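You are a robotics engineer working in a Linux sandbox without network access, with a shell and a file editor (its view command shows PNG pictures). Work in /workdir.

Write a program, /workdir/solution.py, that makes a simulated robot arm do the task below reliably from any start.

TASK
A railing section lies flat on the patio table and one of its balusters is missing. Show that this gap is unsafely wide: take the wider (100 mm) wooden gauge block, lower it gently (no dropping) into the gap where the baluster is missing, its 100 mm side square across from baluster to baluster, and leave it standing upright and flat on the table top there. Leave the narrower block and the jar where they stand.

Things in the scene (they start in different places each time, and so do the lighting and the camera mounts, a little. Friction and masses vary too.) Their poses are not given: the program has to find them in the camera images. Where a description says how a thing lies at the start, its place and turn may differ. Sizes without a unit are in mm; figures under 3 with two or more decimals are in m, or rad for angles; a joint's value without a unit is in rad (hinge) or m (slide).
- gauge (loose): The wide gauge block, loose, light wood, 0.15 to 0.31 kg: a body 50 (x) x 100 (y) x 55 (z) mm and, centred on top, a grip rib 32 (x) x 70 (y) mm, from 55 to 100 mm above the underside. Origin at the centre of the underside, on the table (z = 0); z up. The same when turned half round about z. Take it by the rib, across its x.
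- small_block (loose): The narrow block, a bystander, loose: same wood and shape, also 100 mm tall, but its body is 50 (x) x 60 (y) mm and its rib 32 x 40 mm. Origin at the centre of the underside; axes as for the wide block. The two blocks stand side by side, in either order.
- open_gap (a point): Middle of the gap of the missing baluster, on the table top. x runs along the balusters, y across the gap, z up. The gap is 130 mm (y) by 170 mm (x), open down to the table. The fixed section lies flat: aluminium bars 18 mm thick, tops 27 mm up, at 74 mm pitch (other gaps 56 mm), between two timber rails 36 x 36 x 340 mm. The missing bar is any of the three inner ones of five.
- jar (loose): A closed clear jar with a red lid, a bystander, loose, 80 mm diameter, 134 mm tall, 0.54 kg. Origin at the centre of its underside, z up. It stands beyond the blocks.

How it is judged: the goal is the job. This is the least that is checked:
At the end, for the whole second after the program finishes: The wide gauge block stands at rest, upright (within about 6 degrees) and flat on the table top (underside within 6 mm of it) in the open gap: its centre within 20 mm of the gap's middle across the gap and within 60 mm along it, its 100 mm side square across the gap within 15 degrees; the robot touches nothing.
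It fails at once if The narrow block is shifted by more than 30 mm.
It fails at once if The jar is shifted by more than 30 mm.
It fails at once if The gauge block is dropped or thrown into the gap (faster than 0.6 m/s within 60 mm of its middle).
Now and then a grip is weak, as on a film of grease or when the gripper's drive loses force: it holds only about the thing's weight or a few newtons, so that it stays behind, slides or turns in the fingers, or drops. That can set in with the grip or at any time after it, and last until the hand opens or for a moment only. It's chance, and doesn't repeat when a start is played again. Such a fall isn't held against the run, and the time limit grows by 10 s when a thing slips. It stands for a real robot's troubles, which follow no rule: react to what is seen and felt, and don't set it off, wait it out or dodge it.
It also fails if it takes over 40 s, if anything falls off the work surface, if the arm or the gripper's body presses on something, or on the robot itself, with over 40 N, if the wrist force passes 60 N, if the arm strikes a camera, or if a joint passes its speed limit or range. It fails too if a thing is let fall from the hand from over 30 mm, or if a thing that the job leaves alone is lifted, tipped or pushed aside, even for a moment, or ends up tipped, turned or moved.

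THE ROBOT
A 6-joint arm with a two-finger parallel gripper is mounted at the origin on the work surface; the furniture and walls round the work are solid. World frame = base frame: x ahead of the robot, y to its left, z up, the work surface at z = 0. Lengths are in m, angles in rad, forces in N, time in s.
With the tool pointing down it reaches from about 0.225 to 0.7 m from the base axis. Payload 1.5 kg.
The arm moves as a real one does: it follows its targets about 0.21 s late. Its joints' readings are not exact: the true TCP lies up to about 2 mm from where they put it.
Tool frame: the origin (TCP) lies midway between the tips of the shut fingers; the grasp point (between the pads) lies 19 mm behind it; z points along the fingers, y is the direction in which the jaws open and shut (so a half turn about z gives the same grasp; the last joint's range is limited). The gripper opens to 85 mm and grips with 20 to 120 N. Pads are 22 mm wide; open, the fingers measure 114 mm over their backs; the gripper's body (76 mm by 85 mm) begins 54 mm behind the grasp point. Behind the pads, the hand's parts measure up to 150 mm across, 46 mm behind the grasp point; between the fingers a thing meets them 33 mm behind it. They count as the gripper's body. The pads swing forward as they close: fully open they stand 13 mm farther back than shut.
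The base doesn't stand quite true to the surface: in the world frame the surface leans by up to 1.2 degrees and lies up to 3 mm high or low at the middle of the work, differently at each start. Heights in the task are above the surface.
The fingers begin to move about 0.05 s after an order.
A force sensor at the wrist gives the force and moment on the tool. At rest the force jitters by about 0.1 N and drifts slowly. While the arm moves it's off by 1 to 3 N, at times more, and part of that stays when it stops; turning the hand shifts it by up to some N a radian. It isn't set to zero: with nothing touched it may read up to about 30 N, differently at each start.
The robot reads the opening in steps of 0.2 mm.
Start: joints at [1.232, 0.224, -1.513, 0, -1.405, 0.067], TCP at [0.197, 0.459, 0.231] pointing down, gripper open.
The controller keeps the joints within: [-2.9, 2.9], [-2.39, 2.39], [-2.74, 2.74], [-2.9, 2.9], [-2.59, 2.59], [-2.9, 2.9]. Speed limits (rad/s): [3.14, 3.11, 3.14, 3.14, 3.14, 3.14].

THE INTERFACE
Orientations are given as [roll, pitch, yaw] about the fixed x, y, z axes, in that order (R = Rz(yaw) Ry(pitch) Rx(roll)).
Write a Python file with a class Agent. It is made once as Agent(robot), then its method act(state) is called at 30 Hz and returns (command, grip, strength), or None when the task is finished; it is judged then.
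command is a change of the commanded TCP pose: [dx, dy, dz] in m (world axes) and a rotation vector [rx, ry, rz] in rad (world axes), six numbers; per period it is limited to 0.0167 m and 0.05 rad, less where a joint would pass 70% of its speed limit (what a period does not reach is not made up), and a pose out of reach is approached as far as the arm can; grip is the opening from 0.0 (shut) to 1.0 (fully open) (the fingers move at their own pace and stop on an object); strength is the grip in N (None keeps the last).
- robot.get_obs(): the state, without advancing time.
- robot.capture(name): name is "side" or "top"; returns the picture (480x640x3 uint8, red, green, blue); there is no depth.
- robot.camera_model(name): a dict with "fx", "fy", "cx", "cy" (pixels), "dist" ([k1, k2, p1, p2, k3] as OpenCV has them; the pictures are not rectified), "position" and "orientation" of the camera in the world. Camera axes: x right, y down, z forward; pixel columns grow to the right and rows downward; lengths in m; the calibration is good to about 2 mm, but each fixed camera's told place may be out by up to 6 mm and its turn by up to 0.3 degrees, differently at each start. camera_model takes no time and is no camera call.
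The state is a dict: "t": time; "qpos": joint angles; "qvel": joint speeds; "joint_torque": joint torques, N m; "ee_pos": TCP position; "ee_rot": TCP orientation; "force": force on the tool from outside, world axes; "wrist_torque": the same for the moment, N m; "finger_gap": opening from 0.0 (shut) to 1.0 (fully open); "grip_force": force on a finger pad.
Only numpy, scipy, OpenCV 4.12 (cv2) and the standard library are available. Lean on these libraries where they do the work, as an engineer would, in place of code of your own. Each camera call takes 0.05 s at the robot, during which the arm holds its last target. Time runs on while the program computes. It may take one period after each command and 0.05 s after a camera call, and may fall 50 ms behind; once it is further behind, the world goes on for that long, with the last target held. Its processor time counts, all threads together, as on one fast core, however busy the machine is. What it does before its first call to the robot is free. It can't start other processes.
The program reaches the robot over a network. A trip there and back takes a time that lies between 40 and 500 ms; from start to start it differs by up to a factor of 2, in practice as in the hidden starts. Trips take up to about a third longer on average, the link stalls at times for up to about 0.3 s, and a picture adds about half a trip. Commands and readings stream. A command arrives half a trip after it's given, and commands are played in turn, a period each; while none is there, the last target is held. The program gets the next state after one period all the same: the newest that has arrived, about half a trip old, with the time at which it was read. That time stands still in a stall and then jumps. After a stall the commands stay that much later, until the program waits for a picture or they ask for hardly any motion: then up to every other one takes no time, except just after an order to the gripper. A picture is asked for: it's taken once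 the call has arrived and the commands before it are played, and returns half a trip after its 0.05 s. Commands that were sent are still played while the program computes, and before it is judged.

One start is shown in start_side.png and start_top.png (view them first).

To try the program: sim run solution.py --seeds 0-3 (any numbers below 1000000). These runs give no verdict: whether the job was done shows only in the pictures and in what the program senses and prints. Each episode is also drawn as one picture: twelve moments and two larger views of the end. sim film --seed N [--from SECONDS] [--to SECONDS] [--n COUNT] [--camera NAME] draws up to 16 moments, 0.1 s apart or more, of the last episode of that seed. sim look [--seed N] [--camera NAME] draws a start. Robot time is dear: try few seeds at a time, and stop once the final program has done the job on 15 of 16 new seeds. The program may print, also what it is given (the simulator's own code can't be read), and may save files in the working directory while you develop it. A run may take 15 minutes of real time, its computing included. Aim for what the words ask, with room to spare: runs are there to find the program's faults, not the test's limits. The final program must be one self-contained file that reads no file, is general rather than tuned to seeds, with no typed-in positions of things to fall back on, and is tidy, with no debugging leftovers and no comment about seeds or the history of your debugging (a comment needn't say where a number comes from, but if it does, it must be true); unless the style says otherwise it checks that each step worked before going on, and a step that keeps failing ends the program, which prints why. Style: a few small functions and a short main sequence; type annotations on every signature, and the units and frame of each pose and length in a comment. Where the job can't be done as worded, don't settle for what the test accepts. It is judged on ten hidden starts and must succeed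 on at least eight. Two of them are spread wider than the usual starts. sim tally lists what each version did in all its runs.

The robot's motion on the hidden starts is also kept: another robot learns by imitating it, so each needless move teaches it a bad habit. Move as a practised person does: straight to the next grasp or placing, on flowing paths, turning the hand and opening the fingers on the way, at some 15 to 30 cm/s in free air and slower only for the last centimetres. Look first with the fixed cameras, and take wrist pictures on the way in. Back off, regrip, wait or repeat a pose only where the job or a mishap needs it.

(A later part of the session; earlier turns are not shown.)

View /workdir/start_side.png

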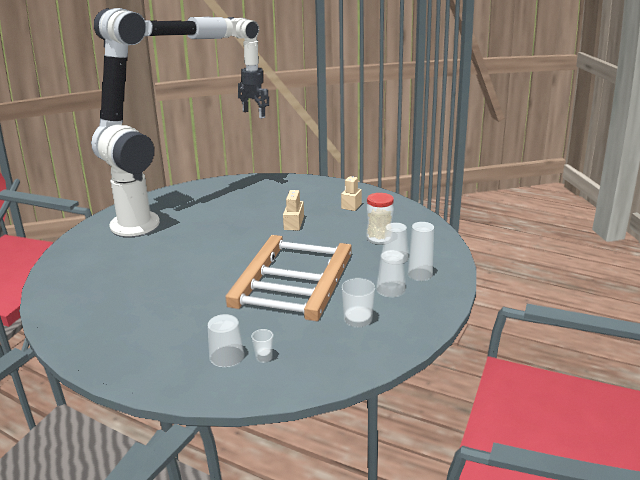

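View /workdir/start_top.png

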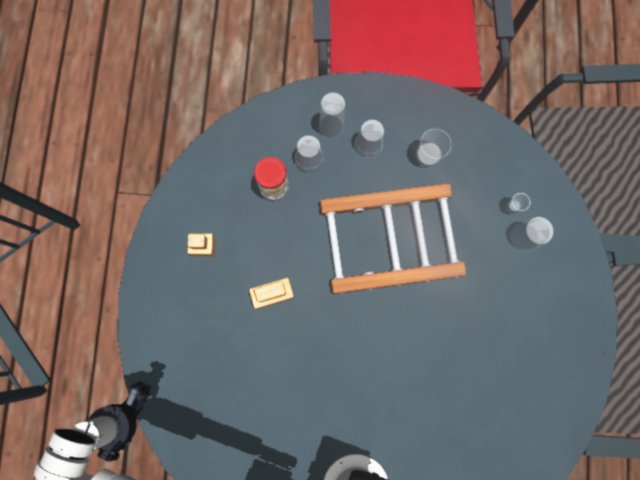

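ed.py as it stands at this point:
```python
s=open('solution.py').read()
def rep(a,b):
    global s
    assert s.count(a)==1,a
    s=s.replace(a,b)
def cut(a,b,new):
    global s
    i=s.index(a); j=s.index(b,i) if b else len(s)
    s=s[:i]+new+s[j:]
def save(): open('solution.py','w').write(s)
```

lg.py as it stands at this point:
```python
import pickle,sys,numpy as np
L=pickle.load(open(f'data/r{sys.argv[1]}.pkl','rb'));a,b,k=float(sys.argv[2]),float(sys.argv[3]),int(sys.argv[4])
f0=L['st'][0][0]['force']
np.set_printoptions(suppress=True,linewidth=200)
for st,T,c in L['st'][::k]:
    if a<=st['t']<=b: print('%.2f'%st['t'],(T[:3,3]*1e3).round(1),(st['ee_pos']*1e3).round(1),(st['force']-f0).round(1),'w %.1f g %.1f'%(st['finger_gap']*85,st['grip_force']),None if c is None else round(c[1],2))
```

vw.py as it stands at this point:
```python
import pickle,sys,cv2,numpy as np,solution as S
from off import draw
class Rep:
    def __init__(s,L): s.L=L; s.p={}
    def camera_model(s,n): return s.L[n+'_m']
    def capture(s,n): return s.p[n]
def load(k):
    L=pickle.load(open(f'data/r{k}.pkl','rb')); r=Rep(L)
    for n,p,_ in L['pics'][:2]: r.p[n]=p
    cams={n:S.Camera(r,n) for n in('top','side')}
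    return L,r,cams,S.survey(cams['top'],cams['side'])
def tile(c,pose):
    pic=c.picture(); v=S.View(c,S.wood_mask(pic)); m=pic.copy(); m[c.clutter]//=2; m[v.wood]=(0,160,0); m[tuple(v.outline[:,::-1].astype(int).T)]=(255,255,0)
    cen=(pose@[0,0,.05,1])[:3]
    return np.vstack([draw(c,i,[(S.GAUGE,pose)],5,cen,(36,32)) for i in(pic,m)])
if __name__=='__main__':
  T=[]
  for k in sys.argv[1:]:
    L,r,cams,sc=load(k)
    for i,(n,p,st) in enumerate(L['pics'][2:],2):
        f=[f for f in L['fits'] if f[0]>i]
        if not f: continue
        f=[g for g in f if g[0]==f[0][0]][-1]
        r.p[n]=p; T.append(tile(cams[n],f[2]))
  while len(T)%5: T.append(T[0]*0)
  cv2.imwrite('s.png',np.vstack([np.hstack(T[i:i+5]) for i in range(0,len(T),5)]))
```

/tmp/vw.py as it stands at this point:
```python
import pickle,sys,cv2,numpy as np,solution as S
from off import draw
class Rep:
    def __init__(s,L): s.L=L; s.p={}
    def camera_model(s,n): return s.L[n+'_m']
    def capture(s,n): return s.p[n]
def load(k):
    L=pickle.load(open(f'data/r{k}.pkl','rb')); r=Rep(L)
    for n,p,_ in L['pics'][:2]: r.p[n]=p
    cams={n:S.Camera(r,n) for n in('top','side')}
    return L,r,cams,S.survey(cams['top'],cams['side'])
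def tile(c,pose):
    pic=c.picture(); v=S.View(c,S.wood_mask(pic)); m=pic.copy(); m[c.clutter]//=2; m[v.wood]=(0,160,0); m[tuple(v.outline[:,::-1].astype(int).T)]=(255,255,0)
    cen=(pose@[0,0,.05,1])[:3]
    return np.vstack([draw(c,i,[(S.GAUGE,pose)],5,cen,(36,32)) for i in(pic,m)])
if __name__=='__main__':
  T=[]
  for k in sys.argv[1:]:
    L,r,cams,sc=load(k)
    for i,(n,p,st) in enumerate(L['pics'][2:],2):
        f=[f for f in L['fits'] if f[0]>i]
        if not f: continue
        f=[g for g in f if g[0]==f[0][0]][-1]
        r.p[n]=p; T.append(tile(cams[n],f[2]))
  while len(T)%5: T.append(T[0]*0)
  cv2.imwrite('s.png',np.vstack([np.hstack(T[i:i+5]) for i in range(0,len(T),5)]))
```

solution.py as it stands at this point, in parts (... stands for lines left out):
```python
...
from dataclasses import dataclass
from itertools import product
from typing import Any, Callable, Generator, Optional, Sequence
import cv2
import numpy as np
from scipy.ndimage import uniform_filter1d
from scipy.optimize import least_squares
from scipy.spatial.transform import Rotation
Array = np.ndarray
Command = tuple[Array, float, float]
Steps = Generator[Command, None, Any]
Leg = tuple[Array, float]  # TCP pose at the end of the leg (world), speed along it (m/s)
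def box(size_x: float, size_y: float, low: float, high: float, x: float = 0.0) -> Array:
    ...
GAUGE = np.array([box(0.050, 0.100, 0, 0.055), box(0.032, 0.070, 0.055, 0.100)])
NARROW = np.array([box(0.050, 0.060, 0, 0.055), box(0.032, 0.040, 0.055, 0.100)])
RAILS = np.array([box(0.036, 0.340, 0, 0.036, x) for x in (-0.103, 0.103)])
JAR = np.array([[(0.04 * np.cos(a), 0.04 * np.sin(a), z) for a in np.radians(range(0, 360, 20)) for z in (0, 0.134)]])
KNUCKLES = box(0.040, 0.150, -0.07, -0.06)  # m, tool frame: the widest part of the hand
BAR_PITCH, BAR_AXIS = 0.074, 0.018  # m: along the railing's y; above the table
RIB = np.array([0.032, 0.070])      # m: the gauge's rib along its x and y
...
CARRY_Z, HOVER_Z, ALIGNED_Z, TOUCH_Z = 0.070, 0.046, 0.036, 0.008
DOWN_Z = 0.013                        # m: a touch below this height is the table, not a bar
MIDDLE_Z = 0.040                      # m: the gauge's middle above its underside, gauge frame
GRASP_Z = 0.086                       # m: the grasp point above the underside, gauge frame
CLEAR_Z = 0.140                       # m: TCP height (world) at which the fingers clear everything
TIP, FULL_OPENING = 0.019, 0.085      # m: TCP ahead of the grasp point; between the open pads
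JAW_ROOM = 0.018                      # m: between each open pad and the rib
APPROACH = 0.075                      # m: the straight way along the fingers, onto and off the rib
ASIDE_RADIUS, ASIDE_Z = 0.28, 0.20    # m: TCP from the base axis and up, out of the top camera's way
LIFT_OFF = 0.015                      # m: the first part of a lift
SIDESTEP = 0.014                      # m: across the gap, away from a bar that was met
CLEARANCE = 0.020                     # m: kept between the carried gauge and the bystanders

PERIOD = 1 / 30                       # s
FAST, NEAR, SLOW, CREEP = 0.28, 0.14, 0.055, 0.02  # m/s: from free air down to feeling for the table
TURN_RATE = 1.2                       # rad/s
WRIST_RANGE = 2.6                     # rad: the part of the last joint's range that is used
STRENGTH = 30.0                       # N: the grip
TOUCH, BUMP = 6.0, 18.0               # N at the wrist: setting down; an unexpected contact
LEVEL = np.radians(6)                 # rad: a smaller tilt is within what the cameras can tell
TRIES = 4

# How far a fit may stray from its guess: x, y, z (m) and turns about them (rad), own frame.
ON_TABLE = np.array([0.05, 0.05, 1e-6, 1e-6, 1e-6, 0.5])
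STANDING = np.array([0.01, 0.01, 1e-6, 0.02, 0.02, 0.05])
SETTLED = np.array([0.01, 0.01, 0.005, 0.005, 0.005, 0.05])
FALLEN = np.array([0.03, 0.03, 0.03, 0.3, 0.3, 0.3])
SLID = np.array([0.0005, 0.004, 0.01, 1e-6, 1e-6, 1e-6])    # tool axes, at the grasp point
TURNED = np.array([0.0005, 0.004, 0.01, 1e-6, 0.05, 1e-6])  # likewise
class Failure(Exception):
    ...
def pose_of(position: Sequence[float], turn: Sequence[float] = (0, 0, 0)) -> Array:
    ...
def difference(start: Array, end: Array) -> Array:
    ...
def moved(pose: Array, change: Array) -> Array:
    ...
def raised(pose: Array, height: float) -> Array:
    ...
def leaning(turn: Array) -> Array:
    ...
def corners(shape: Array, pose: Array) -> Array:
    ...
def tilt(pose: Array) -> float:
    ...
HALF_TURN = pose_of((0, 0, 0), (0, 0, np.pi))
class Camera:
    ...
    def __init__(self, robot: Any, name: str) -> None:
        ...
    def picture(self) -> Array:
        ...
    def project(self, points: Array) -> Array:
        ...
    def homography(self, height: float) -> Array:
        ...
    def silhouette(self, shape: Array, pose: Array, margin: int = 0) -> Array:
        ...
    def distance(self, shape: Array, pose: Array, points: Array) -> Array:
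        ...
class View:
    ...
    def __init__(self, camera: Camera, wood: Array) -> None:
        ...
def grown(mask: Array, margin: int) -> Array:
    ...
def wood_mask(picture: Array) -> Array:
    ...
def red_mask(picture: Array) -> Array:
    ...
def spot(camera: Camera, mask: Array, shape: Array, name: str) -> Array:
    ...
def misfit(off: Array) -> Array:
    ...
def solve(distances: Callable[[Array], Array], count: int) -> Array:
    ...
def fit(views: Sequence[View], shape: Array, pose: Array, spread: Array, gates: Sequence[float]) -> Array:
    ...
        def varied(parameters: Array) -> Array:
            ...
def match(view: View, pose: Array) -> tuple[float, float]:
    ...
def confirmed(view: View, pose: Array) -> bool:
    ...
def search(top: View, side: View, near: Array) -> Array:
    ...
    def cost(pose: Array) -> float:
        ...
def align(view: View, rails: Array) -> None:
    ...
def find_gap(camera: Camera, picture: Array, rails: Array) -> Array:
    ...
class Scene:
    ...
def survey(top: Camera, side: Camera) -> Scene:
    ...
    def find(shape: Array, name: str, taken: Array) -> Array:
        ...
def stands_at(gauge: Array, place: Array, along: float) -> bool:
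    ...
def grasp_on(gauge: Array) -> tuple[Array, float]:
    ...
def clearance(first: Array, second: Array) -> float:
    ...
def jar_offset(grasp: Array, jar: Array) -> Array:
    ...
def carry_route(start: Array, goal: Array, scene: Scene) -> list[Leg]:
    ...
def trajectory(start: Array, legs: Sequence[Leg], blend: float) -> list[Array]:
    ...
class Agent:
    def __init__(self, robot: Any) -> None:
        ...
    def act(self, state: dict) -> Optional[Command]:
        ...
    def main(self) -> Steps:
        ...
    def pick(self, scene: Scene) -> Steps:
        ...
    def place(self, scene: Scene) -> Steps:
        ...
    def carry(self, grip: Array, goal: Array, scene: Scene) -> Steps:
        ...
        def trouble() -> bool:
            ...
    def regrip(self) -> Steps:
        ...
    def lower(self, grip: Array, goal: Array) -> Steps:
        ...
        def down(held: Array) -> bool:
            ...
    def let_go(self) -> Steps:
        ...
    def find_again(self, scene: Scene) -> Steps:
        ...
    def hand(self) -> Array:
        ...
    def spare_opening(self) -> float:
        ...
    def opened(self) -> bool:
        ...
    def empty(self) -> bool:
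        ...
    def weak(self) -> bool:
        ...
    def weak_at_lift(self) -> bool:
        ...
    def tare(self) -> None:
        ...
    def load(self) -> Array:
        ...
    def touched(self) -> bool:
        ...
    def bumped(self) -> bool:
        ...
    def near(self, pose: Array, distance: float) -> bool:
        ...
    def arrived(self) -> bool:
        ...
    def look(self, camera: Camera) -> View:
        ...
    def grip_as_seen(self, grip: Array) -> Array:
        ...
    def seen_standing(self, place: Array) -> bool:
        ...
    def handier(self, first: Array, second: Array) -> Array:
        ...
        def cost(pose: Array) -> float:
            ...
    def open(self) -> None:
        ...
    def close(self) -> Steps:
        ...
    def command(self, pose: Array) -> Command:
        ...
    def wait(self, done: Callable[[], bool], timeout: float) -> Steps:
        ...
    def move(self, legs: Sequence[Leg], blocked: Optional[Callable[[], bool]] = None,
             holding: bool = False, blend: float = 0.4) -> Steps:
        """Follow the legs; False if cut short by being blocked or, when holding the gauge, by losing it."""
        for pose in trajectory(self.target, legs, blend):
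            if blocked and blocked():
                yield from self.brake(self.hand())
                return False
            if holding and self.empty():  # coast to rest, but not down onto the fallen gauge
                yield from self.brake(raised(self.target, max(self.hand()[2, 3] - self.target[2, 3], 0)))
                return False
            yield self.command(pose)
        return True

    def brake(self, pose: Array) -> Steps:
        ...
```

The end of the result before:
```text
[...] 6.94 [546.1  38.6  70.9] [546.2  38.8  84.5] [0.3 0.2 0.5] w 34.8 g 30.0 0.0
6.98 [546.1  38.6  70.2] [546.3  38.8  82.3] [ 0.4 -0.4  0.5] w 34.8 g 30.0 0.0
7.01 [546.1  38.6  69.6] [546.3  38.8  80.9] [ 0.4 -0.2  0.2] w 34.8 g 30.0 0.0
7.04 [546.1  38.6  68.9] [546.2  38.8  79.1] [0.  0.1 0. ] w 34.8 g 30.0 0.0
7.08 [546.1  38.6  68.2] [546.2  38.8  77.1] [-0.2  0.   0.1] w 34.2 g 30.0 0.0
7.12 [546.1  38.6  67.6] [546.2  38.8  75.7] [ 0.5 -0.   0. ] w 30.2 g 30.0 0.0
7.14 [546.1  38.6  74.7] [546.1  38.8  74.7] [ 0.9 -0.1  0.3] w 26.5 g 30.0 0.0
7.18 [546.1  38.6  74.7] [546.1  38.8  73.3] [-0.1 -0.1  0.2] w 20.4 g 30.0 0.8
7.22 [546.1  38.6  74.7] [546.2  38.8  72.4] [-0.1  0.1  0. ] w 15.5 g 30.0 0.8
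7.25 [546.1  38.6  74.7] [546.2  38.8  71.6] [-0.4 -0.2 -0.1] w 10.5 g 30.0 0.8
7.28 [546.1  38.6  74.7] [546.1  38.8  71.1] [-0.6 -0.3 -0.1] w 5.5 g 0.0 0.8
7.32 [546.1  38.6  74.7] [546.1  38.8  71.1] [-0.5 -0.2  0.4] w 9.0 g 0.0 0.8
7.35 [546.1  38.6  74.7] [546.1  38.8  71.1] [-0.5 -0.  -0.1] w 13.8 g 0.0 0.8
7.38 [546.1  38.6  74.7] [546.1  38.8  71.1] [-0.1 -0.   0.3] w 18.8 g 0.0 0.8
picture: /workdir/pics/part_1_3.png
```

```bash
cd /workdir; python3 - <<'E'
from ed import *
rep("yield from self.brake(self.hand())","yield from self.brake(pose_of(GIVE * self.load()) @ self.hand())")
rep("LEVEL = np","GIVE = 0.0002                         # m/N: how far the hand yields to a contact\nLEVEL = np")
save()
E
cat solution.py tail.py inj_grease.py > dev.py; cat solution.py tail.py inj_bar.py > dev2.py; sim run dev.py --seeds 3 & sim run dev2.py --seeds 4-5; wait
```

```text
seed 3: ran (13.2 s, 1.38 s of it while the program computed)
  peaks (forces smoothed over 0.04 s; joint_speed as a share of its limit): {'wrist_N': 54.05, 'joint_speed': 0.28}
  printed:
    gauge [0.467 0.245] gap [ 0.583 -0.011]
    turned 5.75 d [ 0.8 -5.2 -1.2 -3.6 -0.1 -0. ] [0.84 0.  ] in gap [ 2.  -4.6 48.8] cpu 0.005
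    slid 5.75 d [-0.   0.2 -1.8 -0.   0.   0. ] [0.8 0. ] in gap [ 1.4  0.8 48.1] cpu 0.004
    inject late 5.94
    turned 6.58 d [  0.8 -27.1 -13.6 -17.6  -0.6  -0. ] [0.8 0. ] in gap [  0.7 -27.1  13.4] cpu 0.012
    The wide block has slipped from the fingers.
    stand 7.77 d [  0.6 -53.7  -0.1   0.5   0.5  -1.7] [0.03 0.69] in gap [-108.8  205.2   -0.1] cpu 0.011
    search 9.68 in gap [ -3.5 -15.1  -0. ] up [-0.  0.  1.] yaw -0.8 [0.89 0.   0.78 0.  ] cpu 0.5
    The wide block stands in the gap.
    done at 9.68 narrow/jar check:
    search 10.92 in gap [ -3.6 -15.1  -0. ] up [-0.  0.  1.] yaw -0.9 [0.9  0.   0.78 0.  ] cpu 0.51
    narrow moved [-0.1 -0.  -0. ]
    log 3482_753 t 10.9417
seed 4: ran (14.65 s, 0.81 s of it while the program computed)
  peaks (forces smoothed over 0.04 s; joint_speed as a share of its limit): {'wrist_N': 23.24, 'joint_speed': 0.28}
  printed:
    gauge [0.587 0.143] gap [ 0.516 -0.122]
    inject -0.019 goal-y sign
    turned 6.01 d [-8.4  0.1 -0.6 -0.9  0.2 -0. ] [0.68 0.  ] in gap [  8.  -18.7  49. ] cpu 0.012
    slid 6.01 d [-8.8  1.6 -1.2 -0.   0.   0. ] [0.69 0.  ] in gap [  8.6 -20.   48.4] cpu 0.012
    turned 7.05 d [ 0.3  0.3 -0.3  0.2 -0.   0. ] [0.92 0.  ] in gap [ -4.5 -16.4  23.9] cpu 0.006
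    slid 7.05 d [ 0.4  0.  -0.2  0.   0.   0. ] [0.92 0.  ] in gap [ -4.6 -16.1  24. ] cpu 0.004
    turned 8.38 d [ 1.4  0.4  0.4  0.3 -0.   0. ] [0.74 0.  ] in gap [-1.7 -6.4 49.3] cpu 0.005
    slid 8.38 d [ 1.6 -0.1  0.5  0.   0.   0. ] [0.74 0.  ] in gap [-1.9 -5.9 49.4] cpu 0.004
    stand 10.62 d [-0.6  0.9  0.  -2.2 -0.   3.5] [0.93 0.  ] in gap [ 0.7 -5.8  0. ] cpu 0.005
    The wide block stands in the gap.
    done at 10.62 narrow/jar check:
    search 12.35 in gap [-1.  -4.7 -0. ] up [-0.  0.  1.] yaw 0.4 [0.92 0.   0.91 0.  ] cpu 0.51
    narrow moved [-0.  -0.  -0.2]
    log 3913_939 t 12.3917
seed 5: ran (15.67 s, 0.84 s of it while the program computed)
  peaks (forces smoothed over 0.04 s; joint_speed as a share of its limit): {'wrist_N': 15.58, 'joint_speed': 0.35}
  printed:
    gauge [0.478 0.315] gap [ 0.65 -0.21]
    inject 0.024 goal-y sign
    turned 6.78 d [-3.7 -2.9  8.  -2.2  0.2 -0. ] [0.83 0.  ] in gap [ 1.3 27.1 60.1] cpu 0.009
    slid 6.78 d [-4.8  0.6  7.2  0.   0.   0. ] [0.81 0.  ] in gap [ 2.8 23.7 59.3] cpu 0.008
    turned 7.87 d [-0.3 -5.7  0.3 -4.2  0.4 -0. ] [0.86 0.  ] in gap [-2.6 30.6 21. ] cpu 0.013
    slid 7.87 d [-0.5  0.2 -0.3 -0.   0.   0. ] [0.87 0.  ] in gap [-1.9 24.8 20.3] cpu 0.007
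    turned 9.2 d [-1.7 -6.8  0.3 -5.1  0.5 -0. ] [0.91 0.  ] in gap [ 0.1 16.3 51.9] cpu 0.006
    slid 9.2 d [-3.4  0.4 -1.9 -0.   0.   0. ] [0.86 0.  ] in gap [ 2.5  9.3 49.7] cpu 0.013
    stand 11.03 d [ 6.5 -6.5  0.  -0.1 -0.8  3.3] [0.83 0.  ] in gap [-7.1 15.9  0. ] cpu 0.006
    The wide block stands in the gap.
    done at 11.03 narrow/jar check:
    search 13.32 in gap [-4.2 14.3  0. ] up [ 0. -0.  1.] yaw 1.5 [0.88 0.   0.83 0.  ] cpu 0.54
    narrow moved [-0.1 -0.   0.4]
    log 3506_662 t 13.35
seed 3 drawn, picture: /workdir/pics/film_37_3.png
1 run
seed 4 drawn, picture: /workdir/pics/film_38_4.png
seed 5 drawn, picture: /workdir/pics/film_38_5.png
2 run
```

```bash
cd /workdir; python3 -m pyflakes solution.py 2>&1 | head; awk 'length>120' solution.py; sim run solution.py --seeds 5000-5007
```

```text
seed 5000: ran (9.61 s, 0.2 s of it while the program computed)
  peaks (forces smoothed over 0.04 s; joint_speed as a share of its limit): {'wrist_N': 32.95, 'joint_speed': 0.22}
  printed:
    The wide block stands in the gap.
seed 5001: ran (10.68 s, 0.18 s of it while the program computed)
  peaks (forces smoothed over 0.04 s; joint_speed as a share of its limit): {'wrist_N': 23.26, 'joint_speed': 0.37}
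  printed:
    The wide block stands in the gap.
seed 5002: ran (10.67 s, 0.18 s of it while the program computed)
  peaks (forces smoothed over 0.04 s; joint_speed as a share of its limit): {'wrist_N': 15.05, 'joint_speed': 0.28}
  printed:
    The wide block stands in the gap.
seed 5003: ran (10.87 s, 0.19 s of it while the program computed)
  peaks (forces smoothed over 0.04 s; joint_speed as a share of its limit): {'wrist_N': 12.97, 'joint_speed': 0.25}
  printed:
    The grip is weak: gripping again.
    The wide block stands in the gap.
seed 5004: ran (9.53 s, 0.17 s of it while the program computed)
  peaks (forces smoothed over 0.04 s; joint_speed as a share of its limit): {'wrist_N': 19.23, 'joint_speed': 0.23}
  printed:
    The wide block stands in the gap.
seed 5005: ran (10.18 s, 0.19 s of it while the program computed)
  peaks (forces smoothed over 0.04 s; joint_speed as a share of its limit): {'wrist_N': 33.35, 'joint_speed': 0.46}
  printed:
    The wide block stands in the gap.
seed 5006: ran (9.52 s, 0.18 s of it while the program computed)
  peaks (forces smoothed over 0.04 s; joint_speed as a share of its limit): {'wrist_N': 18.72, 'joint_speed': 0.38}
  printed:
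    The wide block stands in the gap.
seed 5007: ran (10.62 s, 0.17 s of it while the program computed)
  peaks (forces smoothed over 0.04 s; joint_speed as a share of its limit): {'wrist_N': 18.11, 'joint_speed': 0.35}
  printed:
    The wide block stands in the gap.
seed 5000 drawn, picture: /workdir/pics/film_46_5000.png
seed 5001 drawn, picture: /workdir/pics/film_46_5001.png
seed 5002 drawn, picture: /workdir/pics/film_46_5002.png
seed 5003 drawn, picture: /workdir/pics/film_46_5003.png
seed 5004 drawn, picture: /workdir/pics/film_46_5004.png
seed 5005 drawn, picture: /workdir/pics/film_46_5005.png
seed 5006 drawn, picture: /workdir/pics/film_46_5006.png
seed 5007 drawn, picture: /workdir/pics/film_46_5007.png
8 run
```

```bash
cd /workdir; cat solution.py tail.py > dev.py; sim run dev.py --seeds 5000 > a.txt & sim run dev.py --seeds 5005 > b.txt; wait; cat a.txt b.txt; for k in $(grep -ho 'log [0-9_]*' a.txt b.txt | cut -d' ' -f2); do echo $k; python3 lg.py $k 0 9 1 | python3 -c "
import sys,re
L=sys.stdin.readlines(); f=[abs(float(re.findall(r'\[([^\]]*)\]',l)[2].split()[2])) for l in L]
for i,l in enumerate(L):
    if max(f[max(i-1,0):i+6])>9: print(l,end='')
"; done
```

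```text
seed 5000: ran (11.98 s, 0.82 s of it while the program computed)
  peaks (forces smoothed over 0.04 s; joint_speed as a share of its limit): {'wrist_N': 32.25, 'joint_speed': 0.28}
  printed:
    gauge [0.503 0.251] gap [ 0.47  -0.055]
    turned 5.76 d [10.  -2.3  5.9 -0.4  0.1 -0. ] [0.69 0.  ] in gap [-10.4  -0.1  54.7] cpu 0.007
    slid 5.76 d [ 9.9 -1.6  5.7 -0.   0.   0. ] [0.7 0. ] in gap [-10.1  -0.8  54.5] cpu 0.008
    stand 8.12 d [-2.5  9.3 -0.  -1.9 -0.3  2.7] [0.94 0.  ] in gap [ 4.2 -8.7 -0. ] cpu 0.008
    The wide block stands in the gap.
    done at 8.12 narrow/jar check:
    search 9.61 in gap [ 2.  -5.8 -0. ] up [-0.  0.  1.] yaw 0.6 [0.93 0.   0.87 0.  ] cpu 0.49
    narrow moved [0. 0. 0.]
    log 3594_622 t 9.6417
seed 5000 drawn, picture: /workdir/pics/film_47_5000.png
1 run
seed 5005: ran (13.01 s, 0.82 s of it while the program computed)
  peaks (forces smoothed over 0.04 s; joint_speed as a share of its limit): {'wrist_N': 33.34, 'joint_speed': 0.46}
  printed:
    gauge [0.465 0.261] gap [ 0.537 -0.131]
    turned 6.14 d [-3.2 -1.7  0.4 -1.1 -0.  -0. ] [0.76 0.  ] in gap [-0.8 -1.7 52. ] cpu 0.003
    slid 6.14 d [-3.6 -0.  -0.  -0.   0.   0. ] [0.75 0.  ] in gap [-1.2 -0.  51.6] cpu 0.004
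    stand 8.59 d [ 2.6 -2.6  0.  -0.1 -0.4  2. ] [0.87 0.  ] in gap [ 2.5 -2.7  0. ] cpu 0.004
    The wide block stands in the gap.
    done at 8.59 narrow/jar check:
    search 10.62 in gap [ 2.  -2.8 -0. ] up [-0.  0.  1.] yaw -0.5 [0.98 0.   0.85 0.  ] cpu 0.46
    narrow moved [-0.  -0.6  0.8]
    log 3605_678 t 10.6583
seed 5005 drawn, picture: /workdir/pics/film_48_5005.png
1 run
3594_622
3.12 [503.3 251.3  67. ] [503.6 251.8  68.5] [0.2 0.4 0.1] w 52.5 g 0.0 0.0
3.16 [503.3 251.3  67. ] [503.6 251.8  68.4] [0.2 0.3 0.2] w 47.5 g 0.0 0.0
3.19 [503.3 251.3  67. ] [503.6 251.8  68.3] [-0.   0.3 -0. ] w 42.5 g 0.0 0.0
3.23 [503.3 251.3  67. ] [503.6 251.7  68.1] [-0.2 -0.7  1.9] w 37.6 g 1.6 0.0
3.26 [503.3 251.3  67. ] [503.7 251.5  68.1] [-0.  -1.5  0.6] w 32.4 g 0.4 0.0
3.29 [503.3 251.3  67. ] [503.8 251.5  68.2] [-3.4 -2.  17.4] w 31.5 g 33.8 0.0
3.33 [503.3 251.3  67.2] [503.9 251.6  68.2] [0.4 0.1 6.3] w 31.5 g 31.8 0.0
7.19 [460.5 -53.5  63.2] [460.4 -54.3  71.3] [ 0.1  0.9 -2.5] w 31.5 g 30.8 0.0
7.22 [460.5 -53.5  62.6] [460.5 -54.1  70.2] [ 0.5  0.6 -2.8] w 31.5 g 30.8 0.0
7.26 [460.5 -53.5  61.9] [460.5 -54.   69.3] [ 0.   0.6 -2.7] w 31.5 g 30.8 0.0
7.28 [460.5 -53.5  61.2] [460.6 -53.9  68.6] [ 0.5  0.6 -2.6] w 31.5 g 30.8 0.0
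7.33 [460.5 -53.5  60.6] [460.7 -53.8  67.7] [-0.4 -0.1  2. ] w 31.5 g 31.3 0.0
7.36 [460.6 -54.2  70.1] [460.9 -53.8  67.3] [-1.6 -1.4 12. ] w 31.5 g 32.6 0.0
7.39 [460.6 -54.2  70.1] [461.2 -53.8  67.2] [-4.1 -1.4 19.9] w 31.5 g 33.4 0.8
7.42 [460.6 -54.2  70.1] [461.3 -53.8  67.2] [-5.8 -0.6 26.7] w 31.5 g 34.2 0.8
7.46 [460.6 -54.2  70.1] [461.3 -53.8  67.1] [-7.3 -0.1 31.8] w 31.5 g 34.8 0.8
7.49 [460.6 -54.2  70.1] [461.5 -53.8  67.1] [-7.8  0.1 33.7] w 31.5 g 35.3 0.8
7.53 [460.6 -54.2  70.1] [461.4 -53.7  66.6] [-0.2  1.8 -0.5] w 32.8 g 0.0 0.8
3605_678
3.25 [465.3 260.7  67. ] [465.6 261.3  68.5] [-0.5  0.3 -0.2] w 56.2 g 0.0 0.0
3.28 [465.3 260.7  67. ] [465.6 261.3  68.3] [-0.1  0.2 -0.4] w 51.4 g 0.0 0.0
3.32 [465.3 260.7  67. ] [465.6 261.2  68.2] [-0.3  0.1 -0.4] w 46.2 g 0.0 0.0
3.35 [465.3 260.7  67. ] [465.5 261.2  68.1] [-0.2  0.2 -0.2] w 41.2 g 0.0 0.0
3.38 [465.3 260.7  67. ] [465.6 261.3  68. ] [-0.5  1.9 -0.1] w 36.3 g 0.1 0.0
3.42 [465.3 260.7  67. ] [465.6 261.2  68.1] [-1.  -4.8 18.2] w 31.5 g 27.5 0.0
3.45 [465.3 260.7  67.2] [465.8 261.3  68.1] [0.2 0.1 5.1] w 31.5 g 31.2 0.0
7.56 [ 540.4 -131.1   64.7] [ 540.5 -131.4   71.6] [-0.2  0.1 -2.5] w 31.5 g 30.3 0.0
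7.59 [ 540.4 -131.1   64.1] [ 540.5 -131.4   70.9] [ 0.1  0.1 -2.7] w 31.5 g 30.3 0.0
7.61 [ 540.4 -131.1   63.4] [ 540.5 -131.4   70.6] [-0.  -0.2 -2.9] w 31.5 g 30.3 0.0
7.66 [ 540.4 -131.1   62.7] [ 540.5 -131.4   69.5] [ 0.3 -0.1 -3. ] w 31.5 g 30.3 0.0
7.69 [ 540.4 -131.1   62.1] [ 540.5 -131.4   68.8] [ 0.3 -0.2 -1.6] w 31.5 g 30.5 0.0
7.72 [ 540.3 -131.2   72.6] [ 540.6 -131.4   68.7] [-0.9  1.5 16.6] w 31.5 g 32.7 0.0
7.72 [ 540.3 -131.2   72.6] [ 540.6 -131.4   68.7] [-0.9  1.5 16.6] w 31.5 g 32.7 0.8
7.72 [ 540.3 -131.2   72.6] [ 540.6 -131.4   68.7] [-0.9  1.5 16.6] w 31.5 g 32.7 0.8
7.72 [ 540.3 -131.2   72.6] [ 540.6 -131.4   68.7] [-0.9  1.5 16.6] w 31.5 g 32.7 0.8
7.86 [ 540.3 -131.2   72.6] [ 540.8 -131.4   68.7] [-4.6  3.2 29.6] w 31.5 g 34.3 0.8
7.88 [ 540.3 -131.2   72.6] [ 541.  -131.5   68.6] [-4.3  2.8 31. ] w 31.5 g 34.6 0.8
7.92 [ 540.3 -131.2   72.6] [ 541.2 -131.5   68.6] [-5.5  3.5 34.6] w 31.5 g 35.1 0.8
7.96 [ 540.3 -131.2   72.6] [ 541.2 -131.5   68.6] [-5.6  3.5 34. ] w 31.5 g 35.1 0.8
7.99 [ 540.3 -131.2   72.6] [ 541.2 -131.4   67.7] [-1.1  0.4 -3.2] w 35.0 g 0.0 0.8
```

```bash
cd /workdir; python3 - <<'E'
from ed import *
rep("0.055, 0.02  #","0.055, 0.012  #")
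rep("TOUCH, BUMP = 6.0","TOUCH, BUMP = 5.0")
save()
E
cat > clr.py <<'E'
import sys,glob,numpy as np,solution as S
from vw import *
from scipy.spatial.transform import Rotation as R
for k in ('3605_678','3899_580','3928_634','3474_741','3594_622'):
    L,r,cams,sc=load(k); H=[(s,S.pose_of(s['ee_pos'],R.from_euler('xyz',s['ee_rot']).as_rotvec())) for s,_,_ in L['st']]
    i=next(i for i,(s,h) in enumerate(H) if s['grip_force']>20); held=np.linalg.inv(H[i][1])@sc.gauge; best=9
    for s,h in H[i:]:
        if s['grip_force']<10: break
        c=S.corners(S.GAUGE,h@held)
        for part in S.corners(S.NARROW,sc.narrow): best=min(best,np.hypot(max(S.clearance(c,part),0),max(c[...,2].min()-part[:,2].max(),0)))
    f=min(np.hypot(max(S.clearance(S.corners(S.box(.022,.1,-.04,0),h),S.corners(S.NARROW[1],sc.narrow)),0),max(h[2,3]-.1,0)) for s,h in H[:i])
    print(k,'block-narrow %.0f mm, fingers-narrow %.0f mm'%(best*1e3,f*1e3))
E
python3 clr.py; sim run solution.py --seeds 6000-6007
```

```text
3605_678 block-narrow 56 mm, fingers-narrow 64 mm
3899_580 block-narrow 24 mm, fingers-narrow 16 mm
3928_634 block-narrow 60 mm, fingers-narrow 99 mm
3474_741 block-narrow 162 mm, fingers-narrow 145 mm
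3594_622 block-narrow 87 mm, fingers-narrow 73 mm
seed 6000: ran (10.14 s, 0.2 s of it while the program computed)
  peaks (forces smoothed over 0.04 s; joint_speed as a share of its limit): {'wrist_N': 13.67, 'joint_speed': 0.42}
  printed:
    The wide block stands in the gap.
seed 6001: ran (10.65 s, 0.19 s of it while the program computed)
  peaks (forces smoothed over 0.04 s; joint_speed as a share of its limit): {'wrist_N': 13.04, 'joint_speed': 0.26}
  printed:
    The wide block stands in the gap.
seed 6002: ran (10.35 s, 0.2 s of it while the program computed)
  peaks (forces smoothed over 0.04 s; joint_speed as a share of its limit): {'wrist_N': 9.99, 'joint_speed': 0.45}
  printed:
    The wide block stands in the gap.
seed 6003: ran (9.61 s, 0.2 s of it while the program computed)
  peaks (forces smoothed over 0.04 s; joint_speed as a share of its limit): {'wrist_N': 11.05, 'joint_speed': 0.27}
  printed:
    The wide block stands in the gap.
seed 6004: ran (10.64 s, 0.18 s of it while the program computed)
  peaks (forces smoothed over 0.04 s; joint_speed as a share of its limit): {'wrist_N': 21.04, 'joint_speed': 0.31}
  printed:
    The wide block stands in the gap.
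seed 6005: ran (11.76 s, 0.17 s of it while the program computed)
  peaks (forces smoothed over 0.04 s; joint_speed as a share of its limit): {'wrist_N': 16.44, 'joint_speed': 0.31}
  printed:
    The wide block stands in the gap.
seed 6006: ran (9.87 s, 0.17 s of it while the program computed)
  peaks (forces smoothed over 0.04 s; joint_speed as a share of its limit): {'wrist_N': 20.54, 'joint_speed': 0.4}
  printed:
    The wide block stands in the gap.
seed 6007: ran (10.21 s, 0.19 s of it while the program computed)
  peaks (forces smoothed over 0.04 s; joint_speed as a share of its limit): {'wrist_N': 11.48, 'joint_speed': 0.4}
  printed:
    The wide block stands in the gap.
seed 6000 drawn, picture: /workdir/pics/film_56_6000.png
seed 6001 drawn, picture: /workdir/pics/film_56_6001.png
seed 6002 drawn, picture: /workdir/pics/film_56_6002.png
seed 6003 drawn, picture: /workdir/pics/film_56_6003.png
seed 6004 drawn, picture: /workdir/pics/film_56_6004.png
seed 6005 drawn, picture: /workdir/pics/film_56_6005.png
seed 6006 drawn, picture: /workdir/pics/film_56_6006.png
seed 6007 drawn, picture: /workdir/pics/film_56_6007.png
8 run
```

```bash
cd /workdir; sim run solution.py --seeds 6008-6015 | grep -v drawn; python3 - <<'E'
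import glob,cv2,numpy as np
for n,rng in (('s.png',range(6000,6008)),('t.png',range(6008,6016))):
    T=[]
    for s in rng:
        im=cv2.imread(sorted(glob.glob(f'pics/film_*_{s}.png'))[-1])
        a=cv2.resize(im[110:230,130:250+0][:0+120] if False else im[55:175,90:250],(400,300),interpolation=cv2.INTER_CUBIC)
        b=cv2.resize(im[675+110:675+350,600+180:600+500],(560,420),interpolation=cv2.INTER_CUBIC)
        a=cv2.copyMakeBorder(a,0,120,0,0,cv2.BORDER_CONSTANT); cv2.putText(a,f'{s} start | end',(10,370),0,1,(255,255,255),2); T.append(np.hstack([a,b]))
    cv2.imwrite(n,np.vstack([np.hstack(T[i:i+2]) for i in range(0,8,2)]))
E
sim tally
```

View /workdir/s.png

View /workdir/t.png

```text
seed 6008: ran (10.97 s, 0.18 s of it while the program computed)
  peaks (forces smoothed over 0.04 s; joint_speed as a share of its limit): {'wrist_N': 8.7, 'joint_speed': 0.3}
  printed:
    The wide block stands in the gap.
seed 6009: ran (10.1 s, 0.18 s of it while the program computed)
  peaks (forces smoothed over 0.04 s; joint_speed as a share of its limit): {'wrist_N': 12.44, 'joint_speed': 0.33}
  printed:
    The wide block stands in the gap.
seed 6010: ran (9.87 s, 0.18 s of it while the program computed)
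  peaks (forces smoothed over 0.04 s; joint_speed as a share of its limit): {'wrist_N': 10.0, 'joint_speed': 0.25}
  printed:
    The wide block stands in the gap.
seed 6011: ran (12.44 s, 0.18 s of it while the program computed)
  peaks (forces smoothed over 0.04 s; joint_speed as a share of its limit): {'wrist_N': 7.82, 'joint_speed': 0.25}
  printed:
    The grip is weak: gripping again.
    The wide block stands in the gap.
seed 6012: ran (10.99 s, 0.18 s of it while the program computed)
  peaks (forces smoothed over 0.04 s; joint_speed as a share of its limit): {'wrist_N': 16.55, 'joint_speed': 0.23}
  printed:
    The wide block stands in the gap.
seed 6013: ran (10.59 s, 0.18 s of it while the program computed)
  peaks (forces smoothed over 0.04 s; joint_speed as a share of its limit): {'wrist_N': 10.3, 'joint_speed': 0.35}
  printed:
    The wide block stands in the gap.
seed 6014: ran (10.13 s, 0.19 s of it while the program computed)
  peaks (forces smoothed over 0.04 s; joint_speed as a share of its limit): {'wrist_N': 10.51, 'joint_speed': 0.28}
  printed:
    The wide block stands in the gap.
seed 6015: ran (10.13 s, 0.18 s of it while the program computed)
  peaks (forces smoothed over 0.04 s; joint_speed as a share of its limit): {'wrist_N': 9.66, 'joint_speed': 0.22}
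  printed:
    The wide block stands in the gap.
8 run
versions 1-2: 9 runs
version 3, dev.py: 4 runs, on seeds 0-3; peak wrist force 15 N, highest fall 0 mm, largest shift of a thing to be left alone 0 mm
version 4, dev.py: 4 runs, on seeds 4-7; peak wrist force 30 N, highest fall 0 mm, largest shift of a thing to be left alone 0 mm
version 5, dev.py: 5 runs, on seeds 0-4; peak wrist force 39 N, highest fall 51 mm, largest shift of a thing to be left alone 9 mm
version 6, dev.py: 2 runs, on seeds 4,7; peak wrist force 30 N, highest fall 0 mm, largest shift of a thing to be left alone 0 mm
version 7, dev.py: 4 runs, on seeds 103,124,155,198; peak wrist force 18 N, highest fall 0 mm, largest shift of a thing to be left alone 0 mm
version 8, dev.py: 4 runs, on seeds 0-3; peak wrist force 62 N, highest fall 27 mm, largest shift of a thing to be left alone 0 mm
version 9, dev.py: 3 runs, on seeds 1-3; peak wrist force 57 N, highest fall 40 mm, largest shift of a thing to be left alone 0 mm
version 10, dev.py: 1 runs, on seeds 3; peak wrist force 54 N, highest fall 21 mm, largest shift of a thing to be left alone 0 mm
version 11, dev2.py: 2 runs, on seeds 4-5; peak wrist force 23 N, highest fall 3 mm, largest shift of a thing to be left alone 0 mm
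version 12, solution.py: 8 runs, on seeds 5000-5007; peak wrist force 33 N, highest fall 0 mm, largest shift of a thing to be left alone 0 mm
version 13, dev.py: 2 runs, on seeds 5000,5005; peak wrist force 33 N, highest fall 0 mm, largest shift of a thing to be left alone 0 mm
version 14, solution.py as it stands: 16 runs, on seeds 6000-6015; peak wrist force 21 N, highest fall 0 mm, largest shift of a thing to be left alone 0 mm
```

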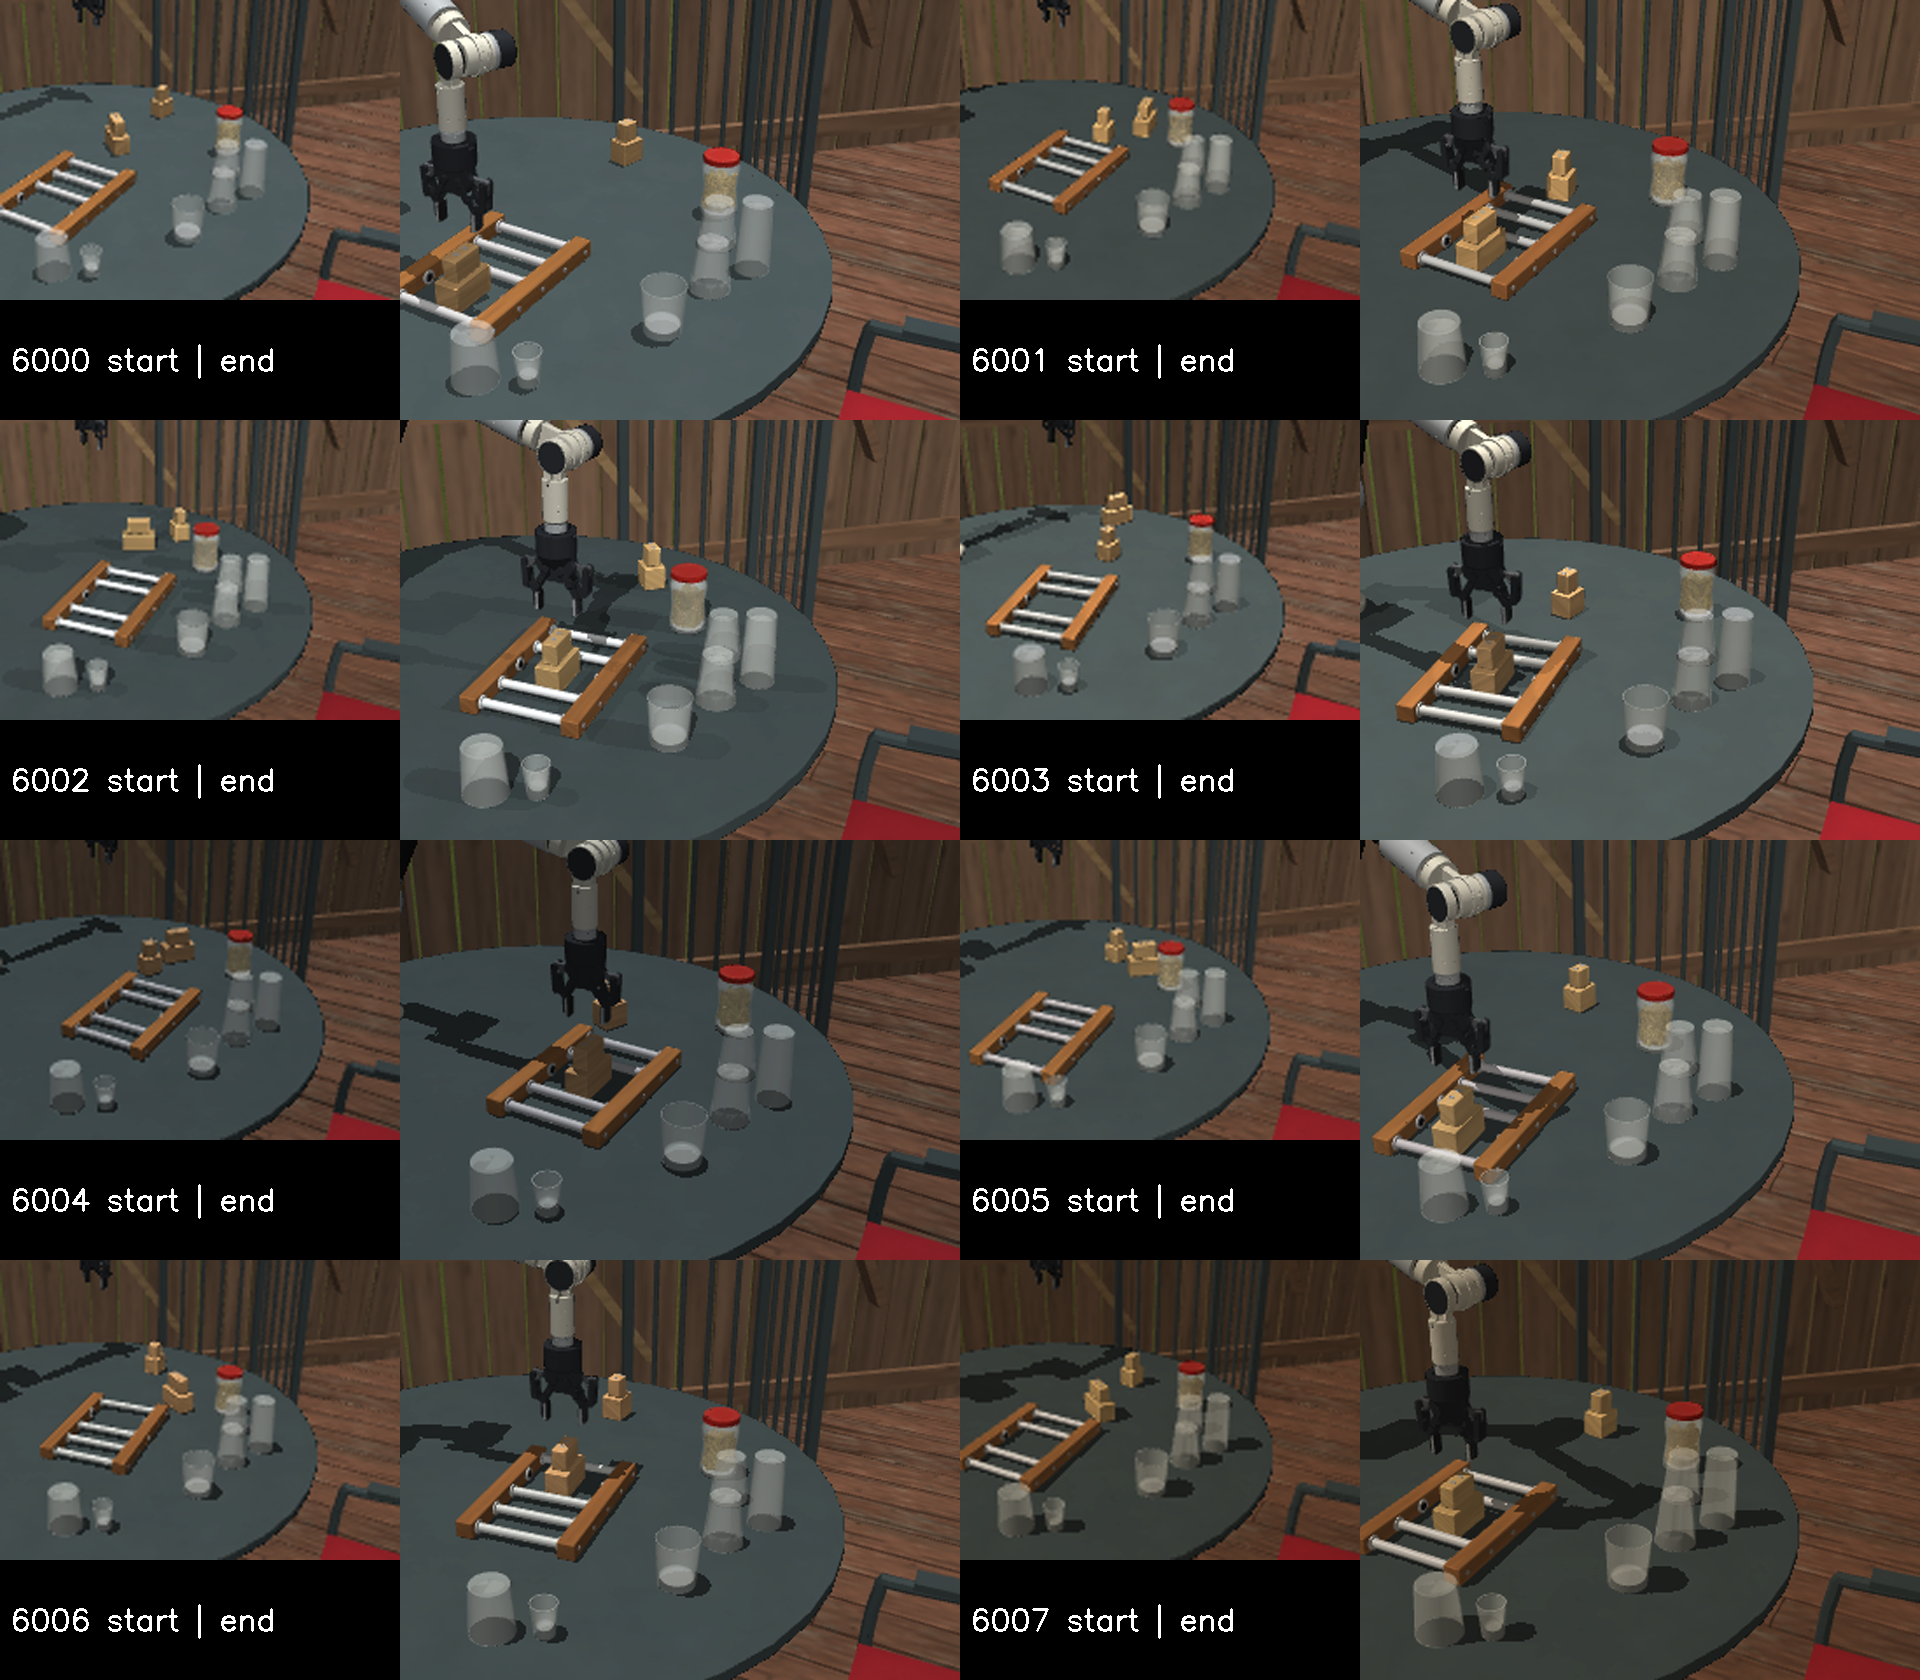

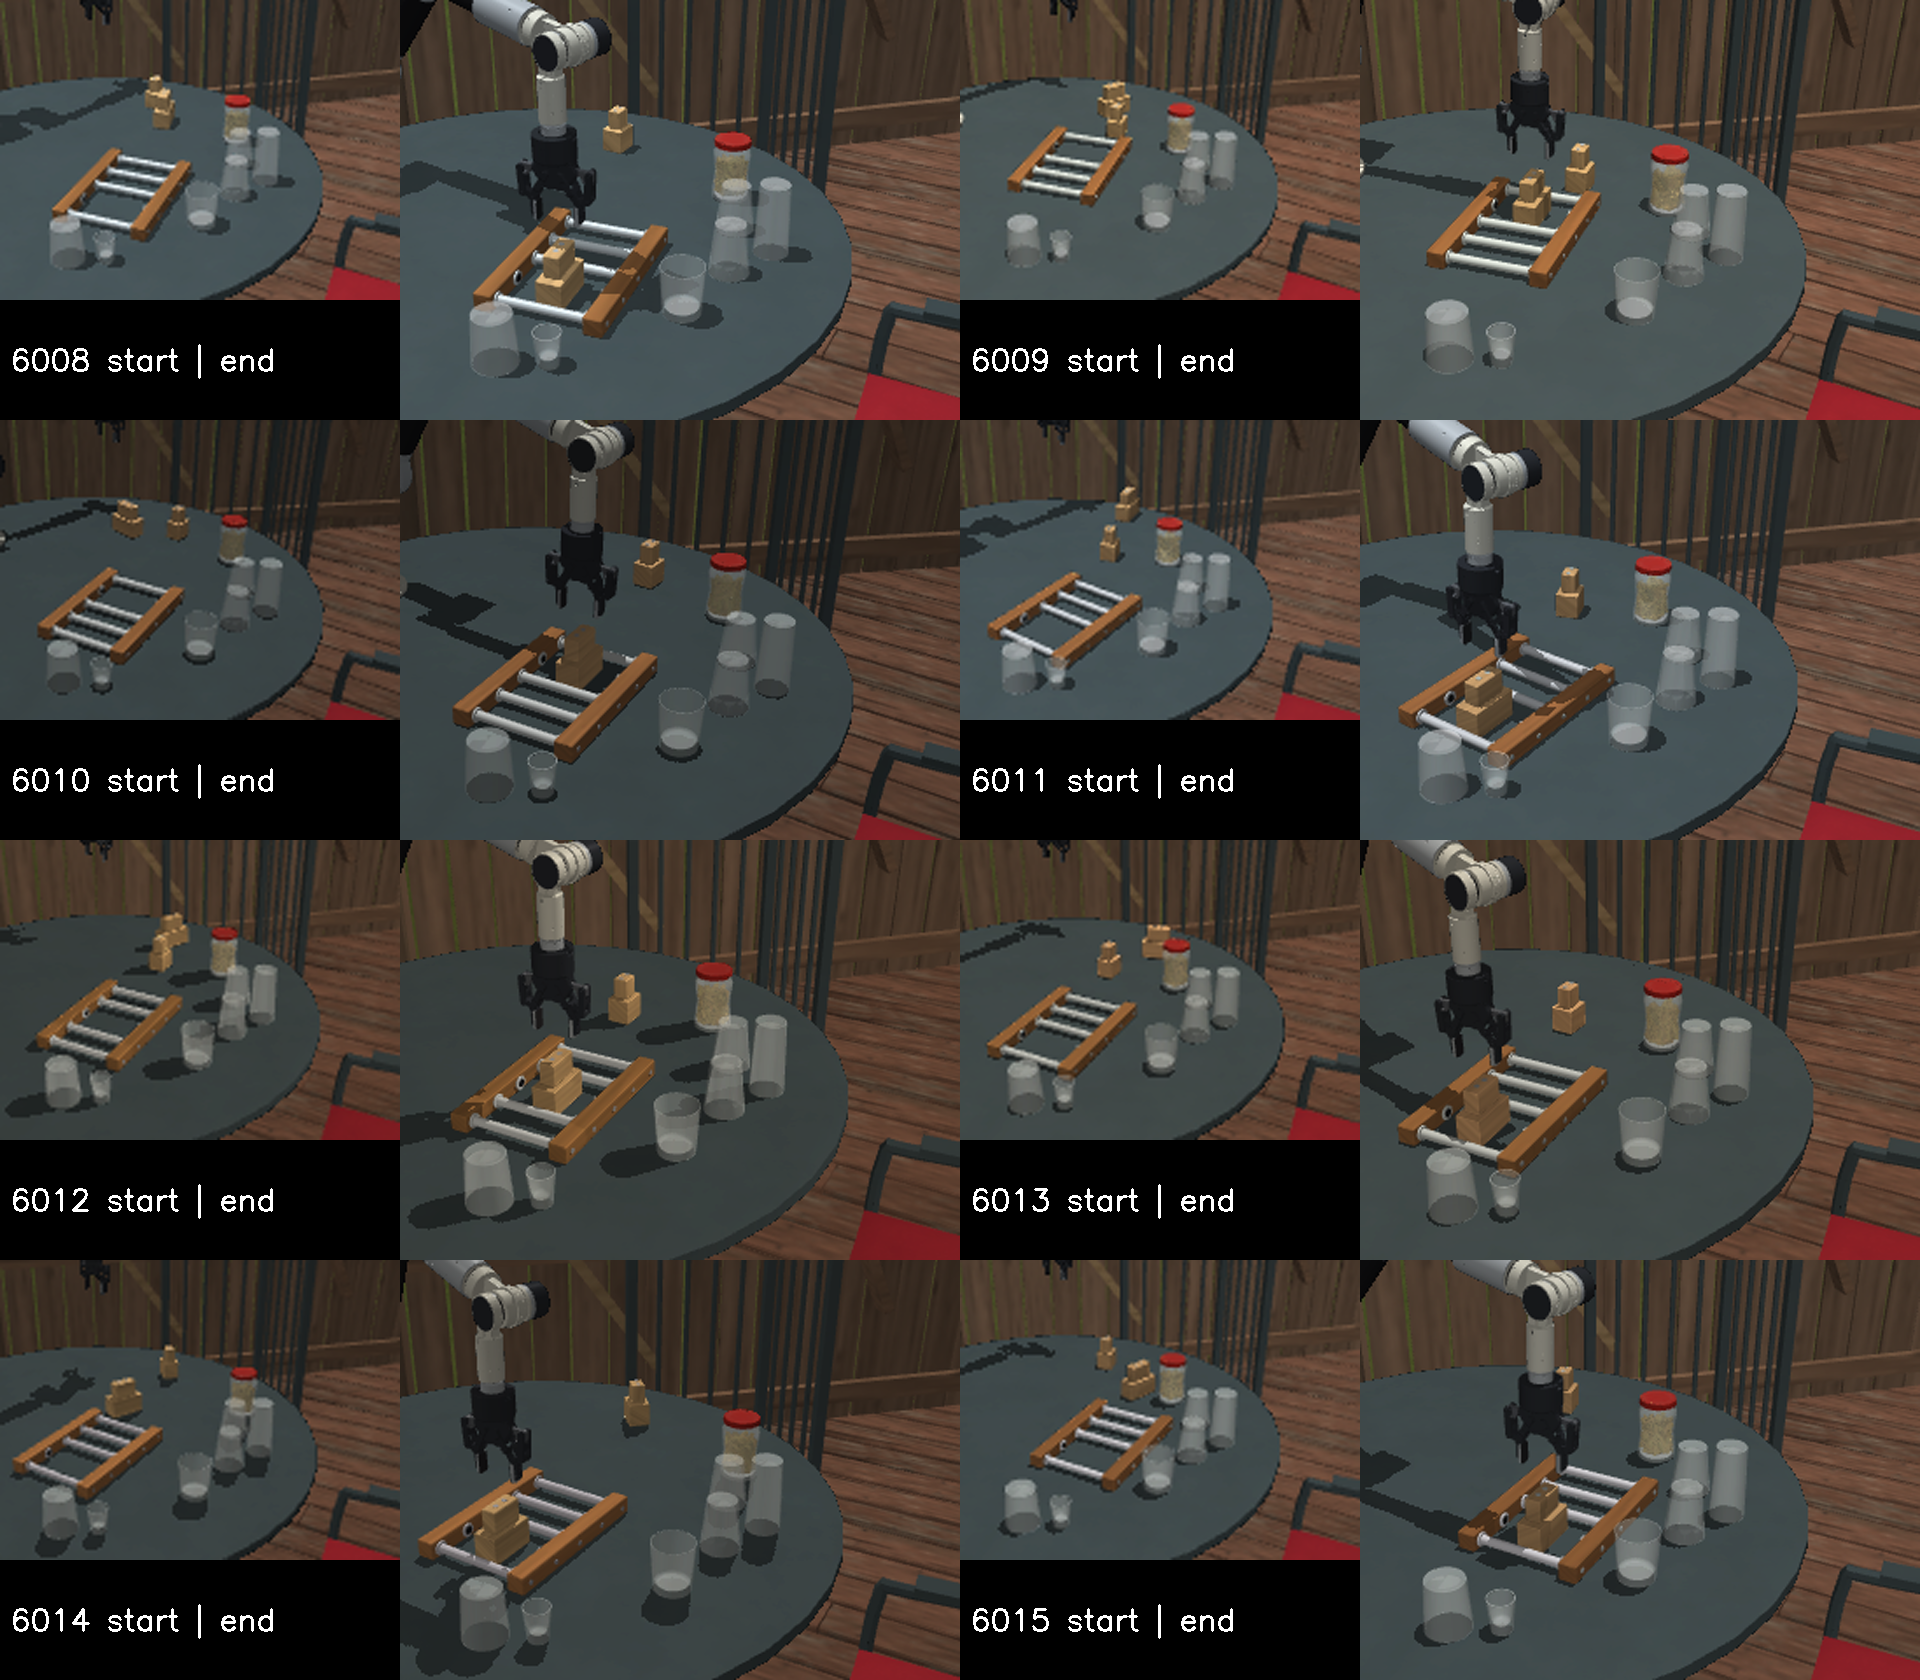

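```bash
cd /workdir; rm -rf probe.py col.py off.py vw.py lg.py rat.py syn.py many.py f.py clr.py ed.py tail.py inj_*.py dev.py dev2.py a.txt b.txt s.png t.png data tops __pycache__; ls; wc -l solution.py; grep -n -i "seed\|debug\|pickle" solution.py; sim tally | tail -1
```

```text
pics
solution.py
start_side.png
start_top.png
651 solution.py
version 14, solution.py as it stands: 16 runs, on seeds 6000-6015; peak wrist force 21 N, highest fall 0 mm, largest shift of a thing to be left alone 0 mm
```

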